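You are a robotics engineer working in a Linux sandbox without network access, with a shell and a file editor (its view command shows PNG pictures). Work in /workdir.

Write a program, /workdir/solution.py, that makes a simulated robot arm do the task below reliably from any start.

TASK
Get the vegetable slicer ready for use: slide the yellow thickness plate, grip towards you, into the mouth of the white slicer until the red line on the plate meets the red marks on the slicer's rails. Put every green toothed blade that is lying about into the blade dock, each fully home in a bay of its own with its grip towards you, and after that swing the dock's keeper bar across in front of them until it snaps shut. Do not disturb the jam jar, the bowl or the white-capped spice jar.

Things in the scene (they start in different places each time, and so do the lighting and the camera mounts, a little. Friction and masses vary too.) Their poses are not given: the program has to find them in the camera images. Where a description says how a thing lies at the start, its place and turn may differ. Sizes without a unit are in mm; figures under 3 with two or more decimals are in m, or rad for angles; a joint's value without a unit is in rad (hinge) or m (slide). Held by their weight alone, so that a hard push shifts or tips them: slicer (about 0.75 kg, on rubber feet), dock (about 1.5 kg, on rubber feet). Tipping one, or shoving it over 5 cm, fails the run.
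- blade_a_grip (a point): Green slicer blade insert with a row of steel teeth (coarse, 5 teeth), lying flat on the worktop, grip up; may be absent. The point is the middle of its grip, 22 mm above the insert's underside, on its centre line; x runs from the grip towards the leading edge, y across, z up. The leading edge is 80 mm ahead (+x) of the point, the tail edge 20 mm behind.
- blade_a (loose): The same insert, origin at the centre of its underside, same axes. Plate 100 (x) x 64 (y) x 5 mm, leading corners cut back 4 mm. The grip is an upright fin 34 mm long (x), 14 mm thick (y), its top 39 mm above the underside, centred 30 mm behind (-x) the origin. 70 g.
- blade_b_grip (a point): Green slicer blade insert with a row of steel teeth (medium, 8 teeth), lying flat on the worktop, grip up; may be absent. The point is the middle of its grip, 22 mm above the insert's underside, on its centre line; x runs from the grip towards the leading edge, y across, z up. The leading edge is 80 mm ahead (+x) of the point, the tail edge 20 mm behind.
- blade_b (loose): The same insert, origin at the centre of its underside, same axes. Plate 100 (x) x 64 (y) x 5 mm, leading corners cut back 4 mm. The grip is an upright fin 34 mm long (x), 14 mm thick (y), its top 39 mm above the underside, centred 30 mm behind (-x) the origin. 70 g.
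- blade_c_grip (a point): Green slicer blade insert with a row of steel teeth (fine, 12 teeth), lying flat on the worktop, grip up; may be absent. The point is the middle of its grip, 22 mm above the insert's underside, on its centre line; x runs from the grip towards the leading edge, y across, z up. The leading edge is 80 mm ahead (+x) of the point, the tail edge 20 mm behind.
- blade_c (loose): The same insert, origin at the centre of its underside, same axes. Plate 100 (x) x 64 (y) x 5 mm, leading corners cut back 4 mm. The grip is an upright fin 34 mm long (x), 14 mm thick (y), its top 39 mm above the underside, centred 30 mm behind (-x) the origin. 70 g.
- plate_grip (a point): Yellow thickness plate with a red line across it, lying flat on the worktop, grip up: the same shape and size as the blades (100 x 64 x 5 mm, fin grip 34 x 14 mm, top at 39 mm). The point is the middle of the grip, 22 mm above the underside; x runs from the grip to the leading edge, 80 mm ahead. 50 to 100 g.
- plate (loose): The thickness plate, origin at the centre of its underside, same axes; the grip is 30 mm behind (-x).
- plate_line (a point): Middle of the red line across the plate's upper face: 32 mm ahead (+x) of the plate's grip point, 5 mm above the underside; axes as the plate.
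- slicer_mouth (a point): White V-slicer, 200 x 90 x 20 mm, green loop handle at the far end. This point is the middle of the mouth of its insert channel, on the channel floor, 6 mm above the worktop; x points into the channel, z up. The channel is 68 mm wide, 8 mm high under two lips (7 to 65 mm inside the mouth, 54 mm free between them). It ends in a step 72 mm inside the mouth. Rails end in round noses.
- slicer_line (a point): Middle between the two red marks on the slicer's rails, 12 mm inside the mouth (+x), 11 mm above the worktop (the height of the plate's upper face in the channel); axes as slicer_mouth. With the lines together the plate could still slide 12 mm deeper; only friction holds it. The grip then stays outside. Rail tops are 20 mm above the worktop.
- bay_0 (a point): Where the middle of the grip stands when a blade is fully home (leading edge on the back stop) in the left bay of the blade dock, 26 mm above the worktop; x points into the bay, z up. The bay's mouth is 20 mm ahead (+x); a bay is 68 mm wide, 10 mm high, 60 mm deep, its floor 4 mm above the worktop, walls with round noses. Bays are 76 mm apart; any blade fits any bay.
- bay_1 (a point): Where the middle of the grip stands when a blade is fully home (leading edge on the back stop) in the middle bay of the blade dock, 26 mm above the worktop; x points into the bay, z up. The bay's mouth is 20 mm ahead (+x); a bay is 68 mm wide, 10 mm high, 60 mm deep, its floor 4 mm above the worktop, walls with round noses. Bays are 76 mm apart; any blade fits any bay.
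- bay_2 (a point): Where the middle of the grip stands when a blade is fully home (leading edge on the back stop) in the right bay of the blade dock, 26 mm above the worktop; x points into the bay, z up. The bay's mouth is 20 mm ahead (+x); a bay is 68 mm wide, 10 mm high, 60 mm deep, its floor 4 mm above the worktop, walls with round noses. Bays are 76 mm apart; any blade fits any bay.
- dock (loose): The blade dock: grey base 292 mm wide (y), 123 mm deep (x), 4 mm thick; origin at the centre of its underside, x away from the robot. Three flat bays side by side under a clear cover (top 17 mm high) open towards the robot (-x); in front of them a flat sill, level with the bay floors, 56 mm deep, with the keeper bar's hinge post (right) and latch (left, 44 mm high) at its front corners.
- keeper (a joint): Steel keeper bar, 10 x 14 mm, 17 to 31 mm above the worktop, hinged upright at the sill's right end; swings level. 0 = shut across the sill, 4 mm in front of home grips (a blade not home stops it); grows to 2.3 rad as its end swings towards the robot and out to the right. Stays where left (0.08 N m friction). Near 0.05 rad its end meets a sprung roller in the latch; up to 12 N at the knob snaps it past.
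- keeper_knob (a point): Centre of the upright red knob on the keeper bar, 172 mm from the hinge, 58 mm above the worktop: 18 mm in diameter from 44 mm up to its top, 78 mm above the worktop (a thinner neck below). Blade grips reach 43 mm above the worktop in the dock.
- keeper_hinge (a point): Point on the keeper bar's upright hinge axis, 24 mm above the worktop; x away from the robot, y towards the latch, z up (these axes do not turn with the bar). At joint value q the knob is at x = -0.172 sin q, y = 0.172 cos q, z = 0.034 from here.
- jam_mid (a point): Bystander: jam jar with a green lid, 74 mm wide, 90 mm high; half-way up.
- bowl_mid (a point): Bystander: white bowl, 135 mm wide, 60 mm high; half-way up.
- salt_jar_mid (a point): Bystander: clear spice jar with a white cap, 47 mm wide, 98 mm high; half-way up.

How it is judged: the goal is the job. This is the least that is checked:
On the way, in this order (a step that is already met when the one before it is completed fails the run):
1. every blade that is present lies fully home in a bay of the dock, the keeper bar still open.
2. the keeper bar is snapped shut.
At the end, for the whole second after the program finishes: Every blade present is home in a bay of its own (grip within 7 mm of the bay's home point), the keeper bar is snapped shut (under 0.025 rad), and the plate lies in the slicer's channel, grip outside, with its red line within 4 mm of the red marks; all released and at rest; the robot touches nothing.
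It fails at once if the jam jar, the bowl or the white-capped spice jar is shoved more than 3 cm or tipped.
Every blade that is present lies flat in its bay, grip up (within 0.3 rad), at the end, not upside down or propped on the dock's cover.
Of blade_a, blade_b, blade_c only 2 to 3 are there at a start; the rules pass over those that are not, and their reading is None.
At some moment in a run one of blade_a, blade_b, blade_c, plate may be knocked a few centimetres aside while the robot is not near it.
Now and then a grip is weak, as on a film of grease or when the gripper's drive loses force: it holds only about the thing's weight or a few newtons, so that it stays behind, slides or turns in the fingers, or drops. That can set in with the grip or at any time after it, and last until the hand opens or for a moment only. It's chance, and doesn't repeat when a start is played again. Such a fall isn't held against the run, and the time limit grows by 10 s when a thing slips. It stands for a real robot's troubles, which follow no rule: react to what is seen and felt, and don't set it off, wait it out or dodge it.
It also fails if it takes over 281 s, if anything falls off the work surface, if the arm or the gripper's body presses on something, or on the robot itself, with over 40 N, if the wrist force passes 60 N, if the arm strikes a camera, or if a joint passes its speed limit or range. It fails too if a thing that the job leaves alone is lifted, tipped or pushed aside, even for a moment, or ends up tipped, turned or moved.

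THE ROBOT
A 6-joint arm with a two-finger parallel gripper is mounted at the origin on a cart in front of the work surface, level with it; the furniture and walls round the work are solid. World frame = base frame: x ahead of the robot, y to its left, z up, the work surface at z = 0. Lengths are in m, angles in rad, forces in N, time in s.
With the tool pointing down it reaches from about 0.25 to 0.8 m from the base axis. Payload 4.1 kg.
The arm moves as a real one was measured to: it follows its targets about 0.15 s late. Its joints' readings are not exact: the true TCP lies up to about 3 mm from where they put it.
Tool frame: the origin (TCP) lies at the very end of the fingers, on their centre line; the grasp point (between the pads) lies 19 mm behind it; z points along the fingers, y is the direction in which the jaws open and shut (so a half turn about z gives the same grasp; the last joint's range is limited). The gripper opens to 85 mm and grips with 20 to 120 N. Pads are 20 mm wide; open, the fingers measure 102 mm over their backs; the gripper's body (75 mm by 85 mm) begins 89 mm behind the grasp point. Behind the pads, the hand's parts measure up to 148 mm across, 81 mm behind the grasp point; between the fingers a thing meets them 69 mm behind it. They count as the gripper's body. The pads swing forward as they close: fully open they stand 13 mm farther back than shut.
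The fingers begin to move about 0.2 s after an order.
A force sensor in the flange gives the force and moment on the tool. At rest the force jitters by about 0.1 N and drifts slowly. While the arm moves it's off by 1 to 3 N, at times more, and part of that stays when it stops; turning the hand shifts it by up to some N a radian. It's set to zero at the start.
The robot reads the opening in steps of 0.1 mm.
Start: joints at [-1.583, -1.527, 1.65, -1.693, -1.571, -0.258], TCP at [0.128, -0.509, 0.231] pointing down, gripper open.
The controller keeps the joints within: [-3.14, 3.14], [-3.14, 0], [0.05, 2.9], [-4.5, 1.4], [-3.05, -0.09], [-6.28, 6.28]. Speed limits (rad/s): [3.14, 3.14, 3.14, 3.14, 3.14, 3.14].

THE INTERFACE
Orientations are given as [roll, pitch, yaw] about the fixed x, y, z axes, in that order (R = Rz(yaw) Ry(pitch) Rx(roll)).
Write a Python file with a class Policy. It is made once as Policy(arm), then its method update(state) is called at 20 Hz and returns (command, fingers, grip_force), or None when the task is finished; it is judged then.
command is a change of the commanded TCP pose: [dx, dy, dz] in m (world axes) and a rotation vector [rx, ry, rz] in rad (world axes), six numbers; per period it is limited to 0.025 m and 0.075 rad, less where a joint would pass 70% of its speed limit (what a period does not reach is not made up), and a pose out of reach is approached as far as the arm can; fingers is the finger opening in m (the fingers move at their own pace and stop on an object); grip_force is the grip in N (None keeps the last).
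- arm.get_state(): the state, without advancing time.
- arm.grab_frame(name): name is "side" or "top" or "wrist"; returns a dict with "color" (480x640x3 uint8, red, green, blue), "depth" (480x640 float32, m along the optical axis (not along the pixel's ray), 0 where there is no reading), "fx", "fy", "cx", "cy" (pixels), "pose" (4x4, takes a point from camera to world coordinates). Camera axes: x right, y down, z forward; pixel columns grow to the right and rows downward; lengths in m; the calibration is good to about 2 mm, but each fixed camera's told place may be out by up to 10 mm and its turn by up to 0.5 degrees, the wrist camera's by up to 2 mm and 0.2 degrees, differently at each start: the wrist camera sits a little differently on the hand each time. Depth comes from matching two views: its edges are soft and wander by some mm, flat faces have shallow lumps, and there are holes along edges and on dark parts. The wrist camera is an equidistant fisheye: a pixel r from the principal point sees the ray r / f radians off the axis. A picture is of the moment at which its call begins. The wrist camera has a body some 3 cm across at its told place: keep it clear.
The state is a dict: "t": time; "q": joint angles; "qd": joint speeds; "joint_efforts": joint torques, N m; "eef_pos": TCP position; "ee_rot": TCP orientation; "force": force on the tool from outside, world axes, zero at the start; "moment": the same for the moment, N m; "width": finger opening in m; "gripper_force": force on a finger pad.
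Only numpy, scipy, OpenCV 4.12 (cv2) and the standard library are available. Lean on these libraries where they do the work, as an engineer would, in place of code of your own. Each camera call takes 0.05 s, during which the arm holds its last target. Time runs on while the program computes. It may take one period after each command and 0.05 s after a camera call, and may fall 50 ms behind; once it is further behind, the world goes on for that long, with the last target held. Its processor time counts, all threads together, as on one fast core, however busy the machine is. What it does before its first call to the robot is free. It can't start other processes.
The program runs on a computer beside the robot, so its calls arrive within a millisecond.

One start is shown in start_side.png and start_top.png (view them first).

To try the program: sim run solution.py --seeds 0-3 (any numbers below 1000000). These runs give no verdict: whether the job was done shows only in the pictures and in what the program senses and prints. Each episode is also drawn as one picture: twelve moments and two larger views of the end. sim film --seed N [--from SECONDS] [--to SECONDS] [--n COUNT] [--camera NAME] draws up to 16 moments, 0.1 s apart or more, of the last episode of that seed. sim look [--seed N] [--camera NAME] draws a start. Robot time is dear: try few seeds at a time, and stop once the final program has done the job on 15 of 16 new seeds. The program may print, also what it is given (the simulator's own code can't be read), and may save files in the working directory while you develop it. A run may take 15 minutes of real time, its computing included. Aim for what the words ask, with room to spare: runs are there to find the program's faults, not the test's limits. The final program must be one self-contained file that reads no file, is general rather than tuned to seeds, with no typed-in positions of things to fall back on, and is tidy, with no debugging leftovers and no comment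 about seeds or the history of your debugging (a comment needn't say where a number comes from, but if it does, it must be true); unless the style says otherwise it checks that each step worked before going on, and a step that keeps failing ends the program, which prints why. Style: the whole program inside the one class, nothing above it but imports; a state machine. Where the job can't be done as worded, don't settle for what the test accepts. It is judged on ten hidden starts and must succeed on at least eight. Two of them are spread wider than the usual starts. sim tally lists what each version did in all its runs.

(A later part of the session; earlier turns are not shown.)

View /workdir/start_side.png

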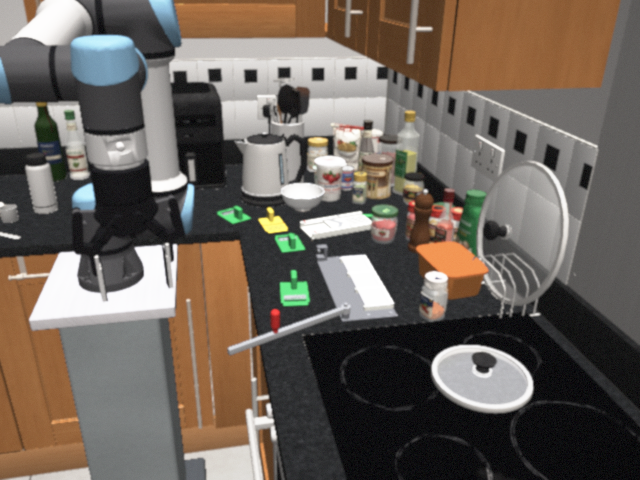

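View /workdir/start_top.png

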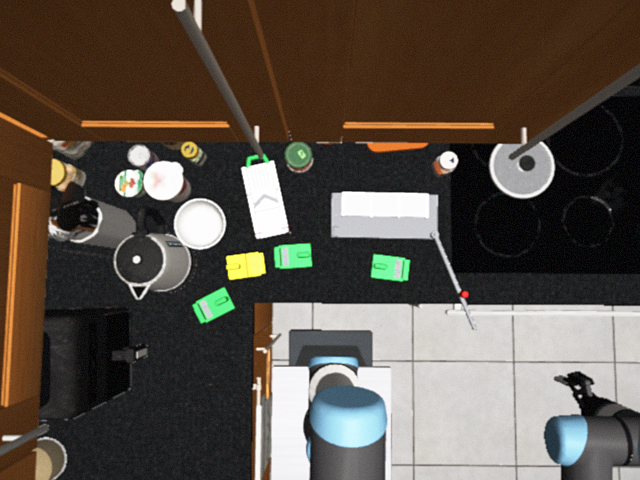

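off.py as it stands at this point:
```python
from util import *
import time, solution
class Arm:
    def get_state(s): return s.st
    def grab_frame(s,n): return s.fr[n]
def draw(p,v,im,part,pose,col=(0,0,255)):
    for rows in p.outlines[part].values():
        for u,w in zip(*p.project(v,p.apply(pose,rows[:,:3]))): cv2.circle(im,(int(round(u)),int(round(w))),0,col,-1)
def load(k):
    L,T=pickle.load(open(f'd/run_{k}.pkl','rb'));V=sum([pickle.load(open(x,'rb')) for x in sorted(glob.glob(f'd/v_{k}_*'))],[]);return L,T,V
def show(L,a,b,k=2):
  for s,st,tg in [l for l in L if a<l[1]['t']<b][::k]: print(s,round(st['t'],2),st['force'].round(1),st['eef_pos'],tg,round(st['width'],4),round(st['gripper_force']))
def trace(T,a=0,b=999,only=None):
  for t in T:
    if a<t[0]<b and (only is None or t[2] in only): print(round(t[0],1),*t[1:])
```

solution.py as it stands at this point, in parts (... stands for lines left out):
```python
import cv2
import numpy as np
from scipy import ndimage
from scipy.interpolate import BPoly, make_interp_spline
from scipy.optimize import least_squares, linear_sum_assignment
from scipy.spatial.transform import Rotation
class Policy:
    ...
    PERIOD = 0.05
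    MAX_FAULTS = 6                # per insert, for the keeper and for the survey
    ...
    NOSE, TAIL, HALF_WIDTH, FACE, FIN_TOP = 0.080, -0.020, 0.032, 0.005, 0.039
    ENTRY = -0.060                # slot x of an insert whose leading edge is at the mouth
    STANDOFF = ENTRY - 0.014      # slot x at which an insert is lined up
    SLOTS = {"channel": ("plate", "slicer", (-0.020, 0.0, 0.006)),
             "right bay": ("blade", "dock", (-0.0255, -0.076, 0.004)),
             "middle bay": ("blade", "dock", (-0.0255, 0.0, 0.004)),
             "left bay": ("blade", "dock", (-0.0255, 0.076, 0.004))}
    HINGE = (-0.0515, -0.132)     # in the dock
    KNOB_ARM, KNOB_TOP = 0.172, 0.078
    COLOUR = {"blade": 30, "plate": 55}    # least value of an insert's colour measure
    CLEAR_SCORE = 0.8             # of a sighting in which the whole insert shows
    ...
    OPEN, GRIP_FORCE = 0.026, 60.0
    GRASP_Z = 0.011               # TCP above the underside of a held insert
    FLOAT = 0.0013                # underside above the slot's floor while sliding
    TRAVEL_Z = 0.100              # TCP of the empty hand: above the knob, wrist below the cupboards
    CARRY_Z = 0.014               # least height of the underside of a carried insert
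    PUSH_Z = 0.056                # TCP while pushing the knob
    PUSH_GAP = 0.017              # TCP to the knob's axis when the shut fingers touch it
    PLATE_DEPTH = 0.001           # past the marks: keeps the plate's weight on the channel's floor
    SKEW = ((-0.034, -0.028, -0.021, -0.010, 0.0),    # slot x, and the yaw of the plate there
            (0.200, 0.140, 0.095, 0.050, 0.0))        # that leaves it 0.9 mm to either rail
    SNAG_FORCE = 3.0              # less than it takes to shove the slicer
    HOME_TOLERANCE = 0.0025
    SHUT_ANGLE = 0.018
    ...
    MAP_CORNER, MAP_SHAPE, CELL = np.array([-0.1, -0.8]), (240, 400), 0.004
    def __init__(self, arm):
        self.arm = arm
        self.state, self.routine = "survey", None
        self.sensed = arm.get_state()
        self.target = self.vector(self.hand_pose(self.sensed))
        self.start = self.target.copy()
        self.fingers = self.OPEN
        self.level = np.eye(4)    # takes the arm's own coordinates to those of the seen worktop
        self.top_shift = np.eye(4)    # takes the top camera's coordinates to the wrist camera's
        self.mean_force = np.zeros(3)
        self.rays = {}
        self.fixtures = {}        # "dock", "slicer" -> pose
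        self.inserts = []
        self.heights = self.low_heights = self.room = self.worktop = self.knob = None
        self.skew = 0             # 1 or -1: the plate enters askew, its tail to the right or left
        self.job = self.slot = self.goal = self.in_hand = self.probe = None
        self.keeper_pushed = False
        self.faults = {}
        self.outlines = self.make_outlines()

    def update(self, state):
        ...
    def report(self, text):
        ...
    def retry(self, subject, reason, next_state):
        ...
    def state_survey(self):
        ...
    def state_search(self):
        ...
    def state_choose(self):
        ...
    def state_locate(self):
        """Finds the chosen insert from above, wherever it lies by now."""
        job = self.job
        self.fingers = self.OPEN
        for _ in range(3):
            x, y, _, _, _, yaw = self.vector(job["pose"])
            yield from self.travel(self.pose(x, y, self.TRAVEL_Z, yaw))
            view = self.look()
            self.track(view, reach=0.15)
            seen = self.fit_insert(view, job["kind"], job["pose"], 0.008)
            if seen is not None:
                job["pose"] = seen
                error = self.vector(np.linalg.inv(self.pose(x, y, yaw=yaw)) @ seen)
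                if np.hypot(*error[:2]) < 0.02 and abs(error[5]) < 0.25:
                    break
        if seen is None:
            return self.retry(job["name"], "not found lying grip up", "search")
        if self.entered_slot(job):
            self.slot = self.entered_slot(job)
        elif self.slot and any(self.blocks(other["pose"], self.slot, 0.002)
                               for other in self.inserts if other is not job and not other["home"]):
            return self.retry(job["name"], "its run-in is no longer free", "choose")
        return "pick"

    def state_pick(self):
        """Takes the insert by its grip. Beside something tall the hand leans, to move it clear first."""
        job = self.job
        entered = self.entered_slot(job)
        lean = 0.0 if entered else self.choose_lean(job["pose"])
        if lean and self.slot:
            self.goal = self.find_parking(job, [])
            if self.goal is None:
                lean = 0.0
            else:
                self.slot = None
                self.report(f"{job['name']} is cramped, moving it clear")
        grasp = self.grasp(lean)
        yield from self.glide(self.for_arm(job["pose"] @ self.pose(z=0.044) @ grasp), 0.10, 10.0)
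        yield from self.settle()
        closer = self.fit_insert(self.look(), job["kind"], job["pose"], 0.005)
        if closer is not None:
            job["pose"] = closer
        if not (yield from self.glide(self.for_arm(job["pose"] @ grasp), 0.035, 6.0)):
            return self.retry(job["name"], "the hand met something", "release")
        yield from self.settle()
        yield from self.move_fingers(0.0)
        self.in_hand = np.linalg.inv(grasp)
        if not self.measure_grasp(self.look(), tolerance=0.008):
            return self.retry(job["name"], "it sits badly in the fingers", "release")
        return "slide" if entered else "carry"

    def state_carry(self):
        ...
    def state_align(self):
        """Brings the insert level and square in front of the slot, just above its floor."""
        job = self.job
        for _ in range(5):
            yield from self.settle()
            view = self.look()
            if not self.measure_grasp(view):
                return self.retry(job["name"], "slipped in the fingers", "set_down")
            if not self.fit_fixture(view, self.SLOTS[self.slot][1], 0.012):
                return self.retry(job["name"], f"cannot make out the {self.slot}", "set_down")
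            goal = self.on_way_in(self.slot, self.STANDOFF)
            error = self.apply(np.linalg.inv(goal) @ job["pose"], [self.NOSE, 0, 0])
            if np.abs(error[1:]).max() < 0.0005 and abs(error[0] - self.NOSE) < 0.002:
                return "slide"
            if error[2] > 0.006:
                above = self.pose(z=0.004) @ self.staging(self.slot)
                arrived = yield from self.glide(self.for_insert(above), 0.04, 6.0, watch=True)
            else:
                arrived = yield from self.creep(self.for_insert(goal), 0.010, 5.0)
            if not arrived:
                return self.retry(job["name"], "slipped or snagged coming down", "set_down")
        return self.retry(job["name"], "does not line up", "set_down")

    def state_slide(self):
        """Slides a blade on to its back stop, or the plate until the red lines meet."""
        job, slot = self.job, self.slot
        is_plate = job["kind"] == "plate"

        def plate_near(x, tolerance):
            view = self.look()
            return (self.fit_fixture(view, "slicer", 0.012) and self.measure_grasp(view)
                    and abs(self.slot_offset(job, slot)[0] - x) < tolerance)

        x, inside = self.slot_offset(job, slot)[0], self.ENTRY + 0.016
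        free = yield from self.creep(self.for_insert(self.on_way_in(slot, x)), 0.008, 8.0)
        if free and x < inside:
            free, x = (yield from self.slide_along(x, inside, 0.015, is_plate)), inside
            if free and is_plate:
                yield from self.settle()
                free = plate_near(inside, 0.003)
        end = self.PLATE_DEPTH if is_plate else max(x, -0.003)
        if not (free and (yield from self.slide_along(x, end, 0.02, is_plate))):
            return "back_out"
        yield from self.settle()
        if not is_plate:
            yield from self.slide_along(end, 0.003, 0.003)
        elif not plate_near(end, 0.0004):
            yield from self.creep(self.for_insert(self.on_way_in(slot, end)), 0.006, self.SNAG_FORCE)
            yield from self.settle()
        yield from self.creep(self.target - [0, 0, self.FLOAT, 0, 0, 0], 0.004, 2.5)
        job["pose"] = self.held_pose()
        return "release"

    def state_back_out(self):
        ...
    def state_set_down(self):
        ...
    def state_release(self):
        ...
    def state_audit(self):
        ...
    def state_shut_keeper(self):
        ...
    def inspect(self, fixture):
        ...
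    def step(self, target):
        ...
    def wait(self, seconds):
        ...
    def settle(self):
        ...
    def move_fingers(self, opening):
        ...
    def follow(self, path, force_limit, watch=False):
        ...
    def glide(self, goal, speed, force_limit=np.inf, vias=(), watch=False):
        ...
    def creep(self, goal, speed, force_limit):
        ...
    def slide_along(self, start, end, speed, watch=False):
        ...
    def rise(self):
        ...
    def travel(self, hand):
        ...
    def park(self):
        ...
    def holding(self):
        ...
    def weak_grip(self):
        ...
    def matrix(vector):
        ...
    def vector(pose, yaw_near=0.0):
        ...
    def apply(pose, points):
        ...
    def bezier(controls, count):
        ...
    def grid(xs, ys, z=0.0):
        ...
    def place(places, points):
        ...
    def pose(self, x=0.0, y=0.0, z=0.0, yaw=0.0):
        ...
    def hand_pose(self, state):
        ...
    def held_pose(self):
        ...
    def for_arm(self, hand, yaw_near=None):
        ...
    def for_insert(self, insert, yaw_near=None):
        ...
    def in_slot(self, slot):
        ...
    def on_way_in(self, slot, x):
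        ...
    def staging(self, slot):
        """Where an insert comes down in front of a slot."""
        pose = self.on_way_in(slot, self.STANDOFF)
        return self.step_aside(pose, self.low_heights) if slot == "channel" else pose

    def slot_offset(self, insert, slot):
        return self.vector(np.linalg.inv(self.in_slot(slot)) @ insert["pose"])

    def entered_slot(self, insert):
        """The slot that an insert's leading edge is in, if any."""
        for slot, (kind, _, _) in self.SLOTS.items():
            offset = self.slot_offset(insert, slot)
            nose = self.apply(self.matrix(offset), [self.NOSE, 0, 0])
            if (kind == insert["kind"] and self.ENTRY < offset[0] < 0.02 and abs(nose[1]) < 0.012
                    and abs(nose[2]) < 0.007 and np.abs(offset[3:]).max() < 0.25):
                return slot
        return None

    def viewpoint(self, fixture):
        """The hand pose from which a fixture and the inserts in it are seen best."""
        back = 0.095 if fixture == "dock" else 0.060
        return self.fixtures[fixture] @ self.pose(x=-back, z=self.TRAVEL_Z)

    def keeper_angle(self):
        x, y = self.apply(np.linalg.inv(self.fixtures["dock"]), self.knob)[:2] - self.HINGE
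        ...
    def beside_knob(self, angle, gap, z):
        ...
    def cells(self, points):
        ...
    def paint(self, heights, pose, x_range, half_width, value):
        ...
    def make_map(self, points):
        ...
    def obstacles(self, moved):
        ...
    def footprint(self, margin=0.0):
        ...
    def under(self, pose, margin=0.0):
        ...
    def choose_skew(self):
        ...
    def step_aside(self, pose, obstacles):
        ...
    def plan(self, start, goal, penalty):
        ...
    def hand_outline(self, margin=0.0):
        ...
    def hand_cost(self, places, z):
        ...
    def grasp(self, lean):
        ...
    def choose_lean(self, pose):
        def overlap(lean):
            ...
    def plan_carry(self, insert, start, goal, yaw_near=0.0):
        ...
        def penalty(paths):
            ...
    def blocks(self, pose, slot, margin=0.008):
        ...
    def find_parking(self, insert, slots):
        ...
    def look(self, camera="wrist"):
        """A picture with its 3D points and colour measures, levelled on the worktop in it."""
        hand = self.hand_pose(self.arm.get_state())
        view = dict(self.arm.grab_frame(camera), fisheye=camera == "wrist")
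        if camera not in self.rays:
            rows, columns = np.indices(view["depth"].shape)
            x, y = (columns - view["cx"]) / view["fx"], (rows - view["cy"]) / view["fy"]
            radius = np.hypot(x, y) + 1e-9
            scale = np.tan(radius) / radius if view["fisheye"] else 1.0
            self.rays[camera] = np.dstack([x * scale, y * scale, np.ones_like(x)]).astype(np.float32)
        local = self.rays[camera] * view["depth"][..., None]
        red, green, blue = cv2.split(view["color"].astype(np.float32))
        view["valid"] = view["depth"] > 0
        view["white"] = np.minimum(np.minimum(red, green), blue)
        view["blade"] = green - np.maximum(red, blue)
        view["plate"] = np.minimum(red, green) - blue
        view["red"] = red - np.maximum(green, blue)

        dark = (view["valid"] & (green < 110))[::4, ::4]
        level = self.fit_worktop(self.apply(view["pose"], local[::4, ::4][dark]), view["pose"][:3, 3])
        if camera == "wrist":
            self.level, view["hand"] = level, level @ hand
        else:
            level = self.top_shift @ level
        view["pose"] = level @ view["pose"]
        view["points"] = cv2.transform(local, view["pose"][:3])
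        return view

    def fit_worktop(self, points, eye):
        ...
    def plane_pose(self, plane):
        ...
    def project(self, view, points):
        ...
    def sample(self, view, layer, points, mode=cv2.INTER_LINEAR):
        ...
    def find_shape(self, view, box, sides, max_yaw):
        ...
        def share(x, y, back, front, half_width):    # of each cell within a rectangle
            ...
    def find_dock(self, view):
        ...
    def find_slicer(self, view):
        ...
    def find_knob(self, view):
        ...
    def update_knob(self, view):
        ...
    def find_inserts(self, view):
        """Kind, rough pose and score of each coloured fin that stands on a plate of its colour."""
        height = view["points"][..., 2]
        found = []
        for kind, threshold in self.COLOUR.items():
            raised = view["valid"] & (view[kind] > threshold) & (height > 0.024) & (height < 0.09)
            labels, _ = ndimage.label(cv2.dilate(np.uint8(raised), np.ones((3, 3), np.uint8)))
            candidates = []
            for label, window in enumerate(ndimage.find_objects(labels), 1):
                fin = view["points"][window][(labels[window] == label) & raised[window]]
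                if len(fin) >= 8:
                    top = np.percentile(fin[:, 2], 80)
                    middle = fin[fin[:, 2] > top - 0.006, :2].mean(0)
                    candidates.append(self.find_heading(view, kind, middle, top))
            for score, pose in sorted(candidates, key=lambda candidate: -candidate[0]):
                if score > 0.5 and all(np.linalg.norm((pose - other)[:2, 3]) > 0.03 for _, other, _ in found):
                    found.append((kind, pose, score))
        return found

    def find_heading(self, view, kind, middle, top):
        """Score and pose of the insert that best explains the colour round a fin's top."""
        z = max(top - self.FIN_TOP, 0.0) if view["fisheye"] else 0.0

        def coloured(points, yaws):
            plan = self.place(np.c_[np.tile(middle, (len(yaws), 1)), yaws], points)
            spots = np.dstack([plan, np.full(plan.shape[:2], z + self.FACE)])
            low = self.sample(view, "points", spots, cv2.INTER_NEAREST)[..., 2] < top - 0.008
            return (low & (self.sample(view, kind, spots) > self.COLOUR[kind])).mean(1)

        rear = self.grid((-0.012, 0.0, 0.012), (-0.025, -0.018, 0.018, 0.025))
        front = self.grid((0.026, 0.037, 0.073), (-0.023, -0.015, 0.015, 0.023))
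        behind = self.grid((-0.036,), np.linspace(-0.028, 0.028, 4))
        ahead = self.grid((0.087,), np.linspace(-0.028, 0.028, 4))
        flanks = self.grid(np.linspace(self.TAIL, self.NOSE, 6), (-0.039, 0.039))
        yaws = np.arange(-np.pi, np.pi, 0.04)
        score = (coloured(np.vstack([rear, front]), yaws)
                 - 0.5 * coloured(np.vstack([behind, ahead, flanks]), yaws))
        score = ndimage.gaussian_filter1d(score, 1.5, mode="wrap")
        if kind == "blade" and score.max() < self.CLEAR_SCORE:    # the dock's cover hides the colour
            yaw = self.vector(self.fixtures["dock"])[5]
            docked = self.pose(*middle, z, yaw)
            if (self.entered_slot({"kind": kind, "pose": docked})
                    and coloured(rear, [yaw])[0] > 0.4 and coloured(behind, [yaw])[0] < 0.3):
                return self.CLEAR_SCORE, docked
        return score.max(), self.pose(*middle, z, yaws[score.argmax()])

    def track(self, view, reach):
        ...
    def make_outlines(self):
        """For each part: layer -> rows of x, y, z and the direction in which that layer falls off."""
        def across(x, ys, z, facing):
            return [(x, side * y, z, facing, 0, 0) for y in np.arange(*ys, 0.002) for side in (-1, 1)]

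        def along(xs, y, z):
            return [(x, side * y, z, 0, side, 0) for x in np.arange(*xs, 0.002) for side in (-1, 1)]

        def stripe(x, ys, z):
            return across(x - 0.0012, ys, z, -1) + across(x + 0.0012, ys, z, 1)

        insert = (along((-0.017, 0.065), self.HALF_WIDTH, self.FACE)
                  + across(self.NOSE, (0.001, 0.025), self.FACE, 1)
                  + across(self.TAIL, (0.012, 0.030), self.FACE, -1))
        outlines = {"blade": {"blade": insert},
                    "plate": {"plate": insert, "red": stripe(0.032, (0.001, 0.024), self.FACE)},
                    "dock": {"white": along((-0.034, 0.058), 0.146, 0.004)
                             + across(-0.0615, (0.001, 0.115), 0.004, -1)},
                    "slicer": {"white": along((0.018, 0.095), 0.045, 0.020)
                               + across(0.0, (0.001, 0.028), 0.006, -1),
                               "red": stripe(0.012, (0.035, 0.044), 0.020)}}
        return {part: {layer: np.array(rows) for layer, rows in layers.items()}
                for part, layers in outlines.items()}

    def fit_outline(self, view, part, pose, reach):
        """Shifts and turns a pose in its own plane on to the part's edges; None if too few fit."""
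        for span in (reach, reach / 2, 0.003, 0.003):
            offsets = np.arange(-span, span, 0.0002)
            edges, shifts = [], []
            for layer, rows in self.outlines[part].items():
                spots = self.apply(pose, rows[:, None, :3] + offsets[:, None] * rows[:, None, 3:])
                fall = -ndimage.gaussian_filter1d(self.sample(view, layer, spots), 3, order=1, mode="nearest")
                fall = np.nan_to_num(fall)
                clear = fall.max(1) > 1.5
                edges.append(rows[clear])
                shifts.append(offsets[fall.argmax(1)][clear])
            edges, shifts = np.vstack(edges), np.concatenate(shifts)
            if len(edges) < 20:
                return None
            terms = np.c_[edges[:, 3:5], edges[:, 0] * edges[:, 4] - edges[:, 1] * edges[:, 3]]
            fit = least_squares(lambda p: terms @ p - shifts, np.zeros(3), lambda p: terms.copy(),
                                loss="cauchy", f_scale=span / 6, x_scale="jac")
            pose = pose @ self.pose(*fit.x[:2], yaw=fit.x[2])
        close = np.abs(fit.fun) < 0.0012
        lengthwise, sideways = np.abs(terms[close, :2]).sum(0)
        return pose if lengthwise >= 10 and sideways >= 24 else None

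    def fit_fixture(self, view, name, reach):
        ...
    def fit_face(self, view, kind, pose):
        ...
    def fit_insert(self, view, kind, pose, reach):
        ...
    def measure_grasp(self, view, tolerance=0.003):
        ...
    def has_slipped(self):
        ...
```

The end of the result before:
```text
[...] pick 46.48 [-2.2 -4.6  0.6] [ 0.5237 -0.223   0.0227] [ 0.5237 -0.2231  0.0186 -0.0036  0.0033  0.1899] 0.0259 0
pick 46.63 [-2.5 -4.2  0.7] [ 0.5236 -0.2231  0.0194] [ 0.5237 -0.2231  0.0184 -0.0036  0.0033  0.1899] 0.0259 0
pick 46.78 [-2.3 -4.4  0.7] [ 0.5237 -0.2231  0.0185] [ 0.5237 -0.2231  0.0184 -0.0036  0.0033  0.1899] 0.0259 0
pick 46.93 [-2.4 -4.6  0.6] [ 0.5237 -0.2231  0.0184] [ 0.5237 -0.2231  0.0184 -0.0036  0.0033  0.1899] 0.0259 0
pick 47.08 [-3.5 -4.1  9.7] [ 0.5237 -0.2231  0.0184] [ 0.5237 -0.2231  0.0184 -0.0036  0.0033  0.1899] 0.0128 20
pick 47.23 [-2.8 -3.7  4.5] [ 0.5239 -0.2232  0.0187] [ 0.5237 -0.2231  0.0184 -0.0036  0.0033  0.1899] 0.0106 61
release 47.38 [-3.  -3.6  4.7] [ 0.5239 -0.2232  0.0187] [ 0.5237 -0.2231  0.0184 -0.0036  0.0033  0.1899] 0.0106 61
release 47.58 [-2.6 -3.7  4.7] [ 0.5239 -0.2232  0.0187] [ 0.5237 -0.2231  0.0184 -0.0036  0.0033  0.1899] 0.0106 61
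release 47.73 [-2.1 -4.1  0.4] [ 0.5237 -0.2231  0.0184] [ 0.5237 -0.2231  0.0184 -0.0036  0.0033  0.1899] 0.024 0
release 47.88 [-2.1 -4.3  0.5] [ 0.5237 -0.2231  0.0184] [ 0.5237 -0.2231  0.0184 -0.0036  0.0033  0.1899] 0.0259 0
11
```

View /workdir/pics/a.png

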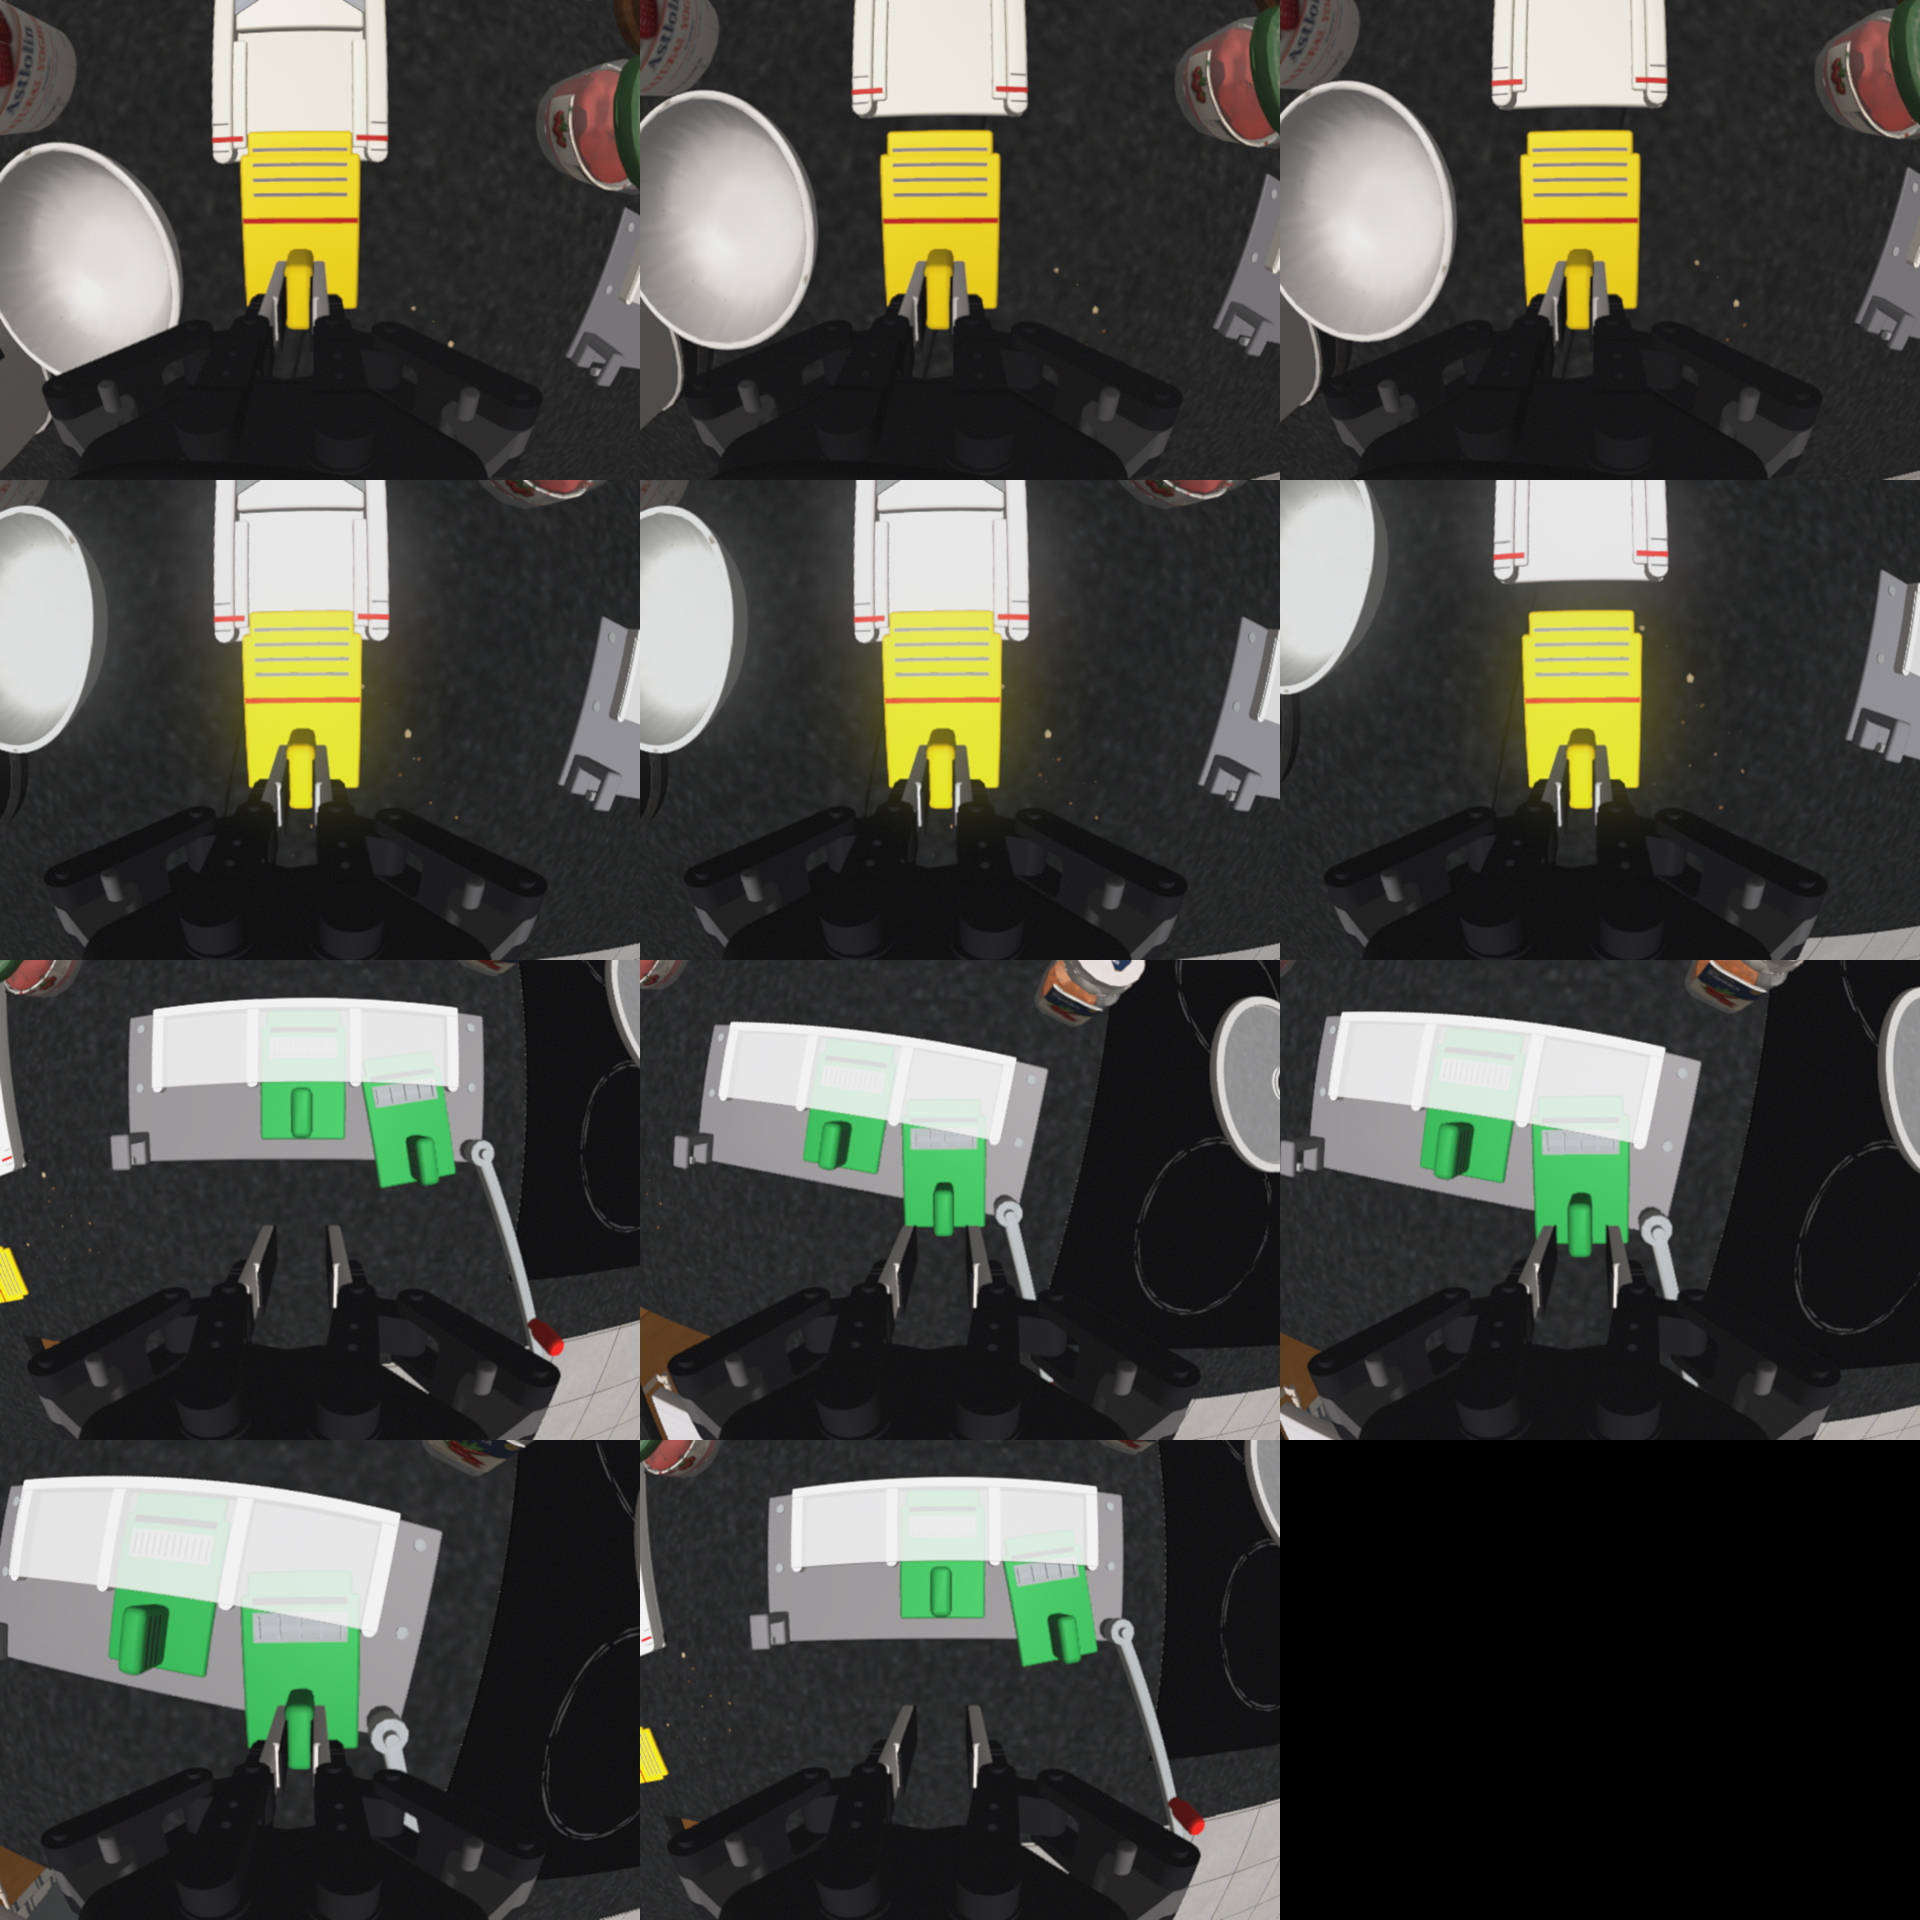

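```bash
cd /workdir; python3 - <<'E'
s=open('solution.py').read()
def rep(a,b):
    global s
    assert s.count(a)>=1,a
    s=s.replace(a,b)
def cut(a,b,new):
    global s
    i=s.index(a);j=s.index(b,i);s=s[:i]+new+s[j:]
rep('''        view["red"] = red - np.maximum(green, blue)
''','''        view["red"] = red - np.maximum(green, blue)
        coloured = np.any([view[kind] > least for kind, least in self.COLOUR.items()], 0)
        view["insert"] = cv2.dilate(np.float32(coloured), np.ones((9, 9), np.uint8))
''')
rep('''                clear = fall.max(1) > 1.5
''','''                clear = fall.max(1) > 1.5
                if part in self.fixtures:    # an insert lying over an edge shows its own edges there
                    steepest = spots[np.arange(len(rows)), fall.argmax(1)]
                    clear &= self.sample(view, "insert", steepest[None])[0] == 0
''')
rep('''        def across(x, ys, z, facing):
            return [(x, side * y, z, facing, 0, 0) for y in np.arange(*ys, 0.002) for side in (-1, 1)]''','''        def across(x, ys, z, facing, step=0.002):
            return [(x, side * y, z, facing, 0, 0) for y in np.arange(*ys, step) for side in (-1, 1)]''')
rep('''        def stripe(x, ys, z):
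            return across(x - 0.0012, ys, z, -1) + across(x + 0.0012, ys, z, 1)''','''        def stripe(x, ys, z, step):
            return across(x - 0.0012, ys, z, -1, step) + across(x + 0.0012, ys, z, 1, step)''')
rep("stripe(0.032, (0.001, 0.024), self.FACE)","stripe(0.032, (0.001, 0.024), self.FACE, 0.002)")
rep("stripe(0.012, (0.035, 0.044), 0.020)","stripe(0.012, (0.036, 0.044), 0.020, 0.0008)")
cut("    def entered_slot","    def viewpoint",'''    def entered_slot(self, insert):
        """The slot that a corner of an insert's leading edge is in, if any."""
        for slot, (kind, _, _) in self.SLOTS.items():
            offset = np.linalg.inv(self.in_slot(slot)) @ insert["pose"]
            corners = self.apply(offset, self.grid((self.NOSE,), (-0.028, 0.028)))
            _, y, z = corners.mean(0)
            if (kind == insert["kind"] and 0.001 < corners[:, 0].max() - self.NOSE - self.ENTRY < 0.085
                    and abs(y) < 0.025 and abs(z) < 0.007 and offset[0, 0] > 0.75):
                return slot
        return None

''')
rep('''            yield from self.travel(self.pose(x, y, self.TRAVEL_Z, yaw))
''','''            back = 0.03 if self.entered_slot(job) else 0.0    # to see the tail if the nose is hidden
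            yield from self.travel(self.pose(x, y, self.TRAVEL_Z, yaw) @ self.pose(x=-back))
''')
cut("        self.in_hand = np.linalg.inv(grasp)\n",'''        return "slide" if entered''','''        if entered and job["kind"] == "blade":    # the cover hides it too much to be measured
            self.in_hand = self.usual_grasp
            job["pose"], gripped = self.held_pose(), self.holding()
        else:
            self.in_hand = np.linalg.inv(grasp)
            gripped = self.measure_grasp(self.look(), tolerance=0.008)
        if not gripped:
            return self.retry(job["name"], "it sits badly in the fingers", "release")
''')
rep('''< 0.002:
                return "slide"''','''< 0.002:
                self.usual_grasp = self.in_hand
                return "slide"''')
rep('''        self.keeper_pushed = False
''','''        self.usual_grasp = np.linalg.inv(self.grasp(0.0))    # in_hand, as last measured at a slot
        self.keeper_pushed = False
''')
rep('''        x, inside = self.slot_offset(job, slot)[0], self.ENTRY + 0.016
''','''        x, inside = self.slot_offset(job, slot)[0], self.ENTRY + 0.016
        askew = self.vector(np.linalg.inv(self.on_way_in(slot, x)) @ job["pose"])[5]
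        x -= 0.025 * abs(askew)    # one that was knocked askew is drawn back as it is straightened
''')
rep('''                    top = np.percentile(fin[:, 2], 80)
                    middle = fin[fin[:, 2] > top - 0.006, :2].mean(0)
                    candidates.append(self.find_heading(view, kind, middle, top))
''','''                    candidates.append(self.find_heading(view, kind, fin))
''')
rep('''    def find_heading(self, view, kind, middle, top):
        """Score and pose of the insert that best explains the colour round a fin's top."""
''','''    def find_heading(self, view, kind, fin):
        """Score and pose of the insert that best explains the colour round a fin's points."""
        top = np.percentile(fin[:, 2], 80)
        middle, axes = cv2.PCACompute(np.float64(fin[fin[:, 2] > top - 0.006, :2]), None)
        middle = middle[0]
''')
rep('''            yaw = self.vector(self.fixtures["dock"])[5]
''','''            along = axes[0] * np.sign(axes[0] @ self.fixtures["dock"][:2, 0])
            yaw = np.arctan2(along[1], along[0])
''')
open('solution.py','w').write(s)
E
cat > t7.py <<'E'
from off import *
import sys
for k in sorted(x[6:-4] for x in glob.glob('d/run_*')):
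    L,T,V=load(k)
    if not V: continue
    a=Arm();a.st=L[0][1];p=solution.Policy(a)
    p.fixtures={n:p.matrix([t for t in T if t[2]==n][0][4]) for n in('dock','slicer')};ref=dict(p.fixtures)
    worst=0;miss=0;n=0;out=[]
    for s,c,a.st,f in V:
        if c!='wrist': continue
        a.fr={c:f};v=p.look()
        ts=[t for t in T if abs(t[0]-a.st['t'])<0.06 and t[2] in ref]
        for t in ts:
            F=p.fit_outline(v,t[2],ref[t[2]]@p.pose(0.002,-0.002),0.03 if s=='survey' else 0.012);n+=1
            if F is None: miss+=1
            else: worst=max(worst,np.abs(F-ref[t[2]])[:2,3].max())
        if s in('release','audit','locate') and k=='14049_3879':
            for kind,P,sc in p.find_inserts(v):
                sl=p.entered_slot(dict(kind=kind,pose=P))
                if sl and kind=='blade':
                    F=p.fit_insert(v,kind,P,0.005);print(s,round(a.st['t']),sl,round(sc,2),p.slot_offset({'pose':P},sl),None if F is None else p.slot_offset({'pose':F},sl))
    print(k,n,miss,worst.round(4))
E
python3 t7.py; python3 t4.py | grep -c audit
```

```text
13641_3719 22 0 0.0007
13866_3710 19 0 0.0006
13910_3984 19 0 0.0007
13941_3945 33 0 0.001
13953_4178 32 0 0.0009
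release 24 right bay 0.8 [-0.0002  0.0023  0.0004  0.      0.     -0.0233] [ 0.      0.0017  0.0005  0.0023  0.0088 -0.0059]
release 43 right bay 0.82 [-0.0314 -0.0095  0.0004  0.      0.      0.1781] [-0.0322 -0.0105  0.0004 -0.0005  0.0023  0.1905]
release 43 middle bay 0.8 [-0.0001  0.0005  0.0004  0.      0.     -0.0366] [ 0.0001  0.0007  0.0003 -0.0026 -0.0015 -0.003 ]
locate 44 right bay 0.83 [-0.0313 -0.011   0.0004  0.      0.      0.1781] [-0.0322 -0.0113  0.0003  0.0008 -0.0014  0.1882]
locate 44 middle bay 0.8 [ 0.0001 -0.0012  0.0003  0.      0.      0.0067] [-0.0003 -0.0004  0.0004 -0.0036  0.0041  0.0002]
release 49 right bay 0.83 [-0.0311 -0.0111  0.0004  0.      0.      0.2581] [-0.0317 -0.0121  0.0004 -0.0018  0.0032  0.1949]
release 49 middle bay 0.8 [-0.0001  0.0006  0.0005  0.      0.     -0.0176] [ 0.0001  0.0009  0.0003  0.0013 -0.002  -0.0039]
locate 71 right bay 0.83 [-0.0306 -0.0124  0.0003  0.      0.      0.1781] [-0.032  -0.013   0.0003 -0.0004 -0.0008  0.1927]
locate 71 middle bay 0.8 [ 0.0001 -0.0012  0.0003  0.      0.      0.0176] [-0.0003 -0.0003  0.0003 -0.0024  0.0049 -0.0022]
release 76 right bay 0.83 [-0.0306 -0.0122  0.0003  0.      0.      0.2581] [-0.0313 -0.0134  0.0003 -0.0006  0.0015  0.2204]
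release 76 middle bay 0.8 [-0.0002  0.0007  0.0005  0.      0.      0.0009] [ 0.0001  0.0003  0.0003  0.0018  0.0054 -0.0016]
locate 77 right bay 0.83 [-0.0304 -0.0137  0.0004  0.      0.      0.2181] [-0.0313 -0.0143  0.0003  0.0003 -0.0001  0.2182]
locate 77 middle bay 0.8 [-0.0002 -0.0012  0.0002  0.      0.      0.0108] [-0.0002 -0.0002  0.0004 -0.0023 -0.0065 -0.002 ]
release 83 middle bay 0.8 [-0.0002  0.0007  0.0004  0.      0.     -0.0239] [ 0.0001  0.0009  0.0004  0.0005  0.0008 -0.0045]
release 83 right bay 0.8 [-0.0301 -0.0136  0.0003  0.      0.      0.2531] [-0.0308 -0.0147  0.0003 -0.0011  0.0017  0.2489]
locate 84 right bay 0.83 [-0.0299 -0.015   0.0004  0.      0.      0.2581] [-0.0307 -0.0156  0.0004  0.0015 -0.0005  0.2484]
locate 84 middle bay 0.8 [ 0.0002 -0.0014  0.0004  0.      0.      0.0275] [-0.0002 -0.0005  0.0004 -0.0045  0.004  -0.0011]
14049_3879 19 0 0.0008
28
```

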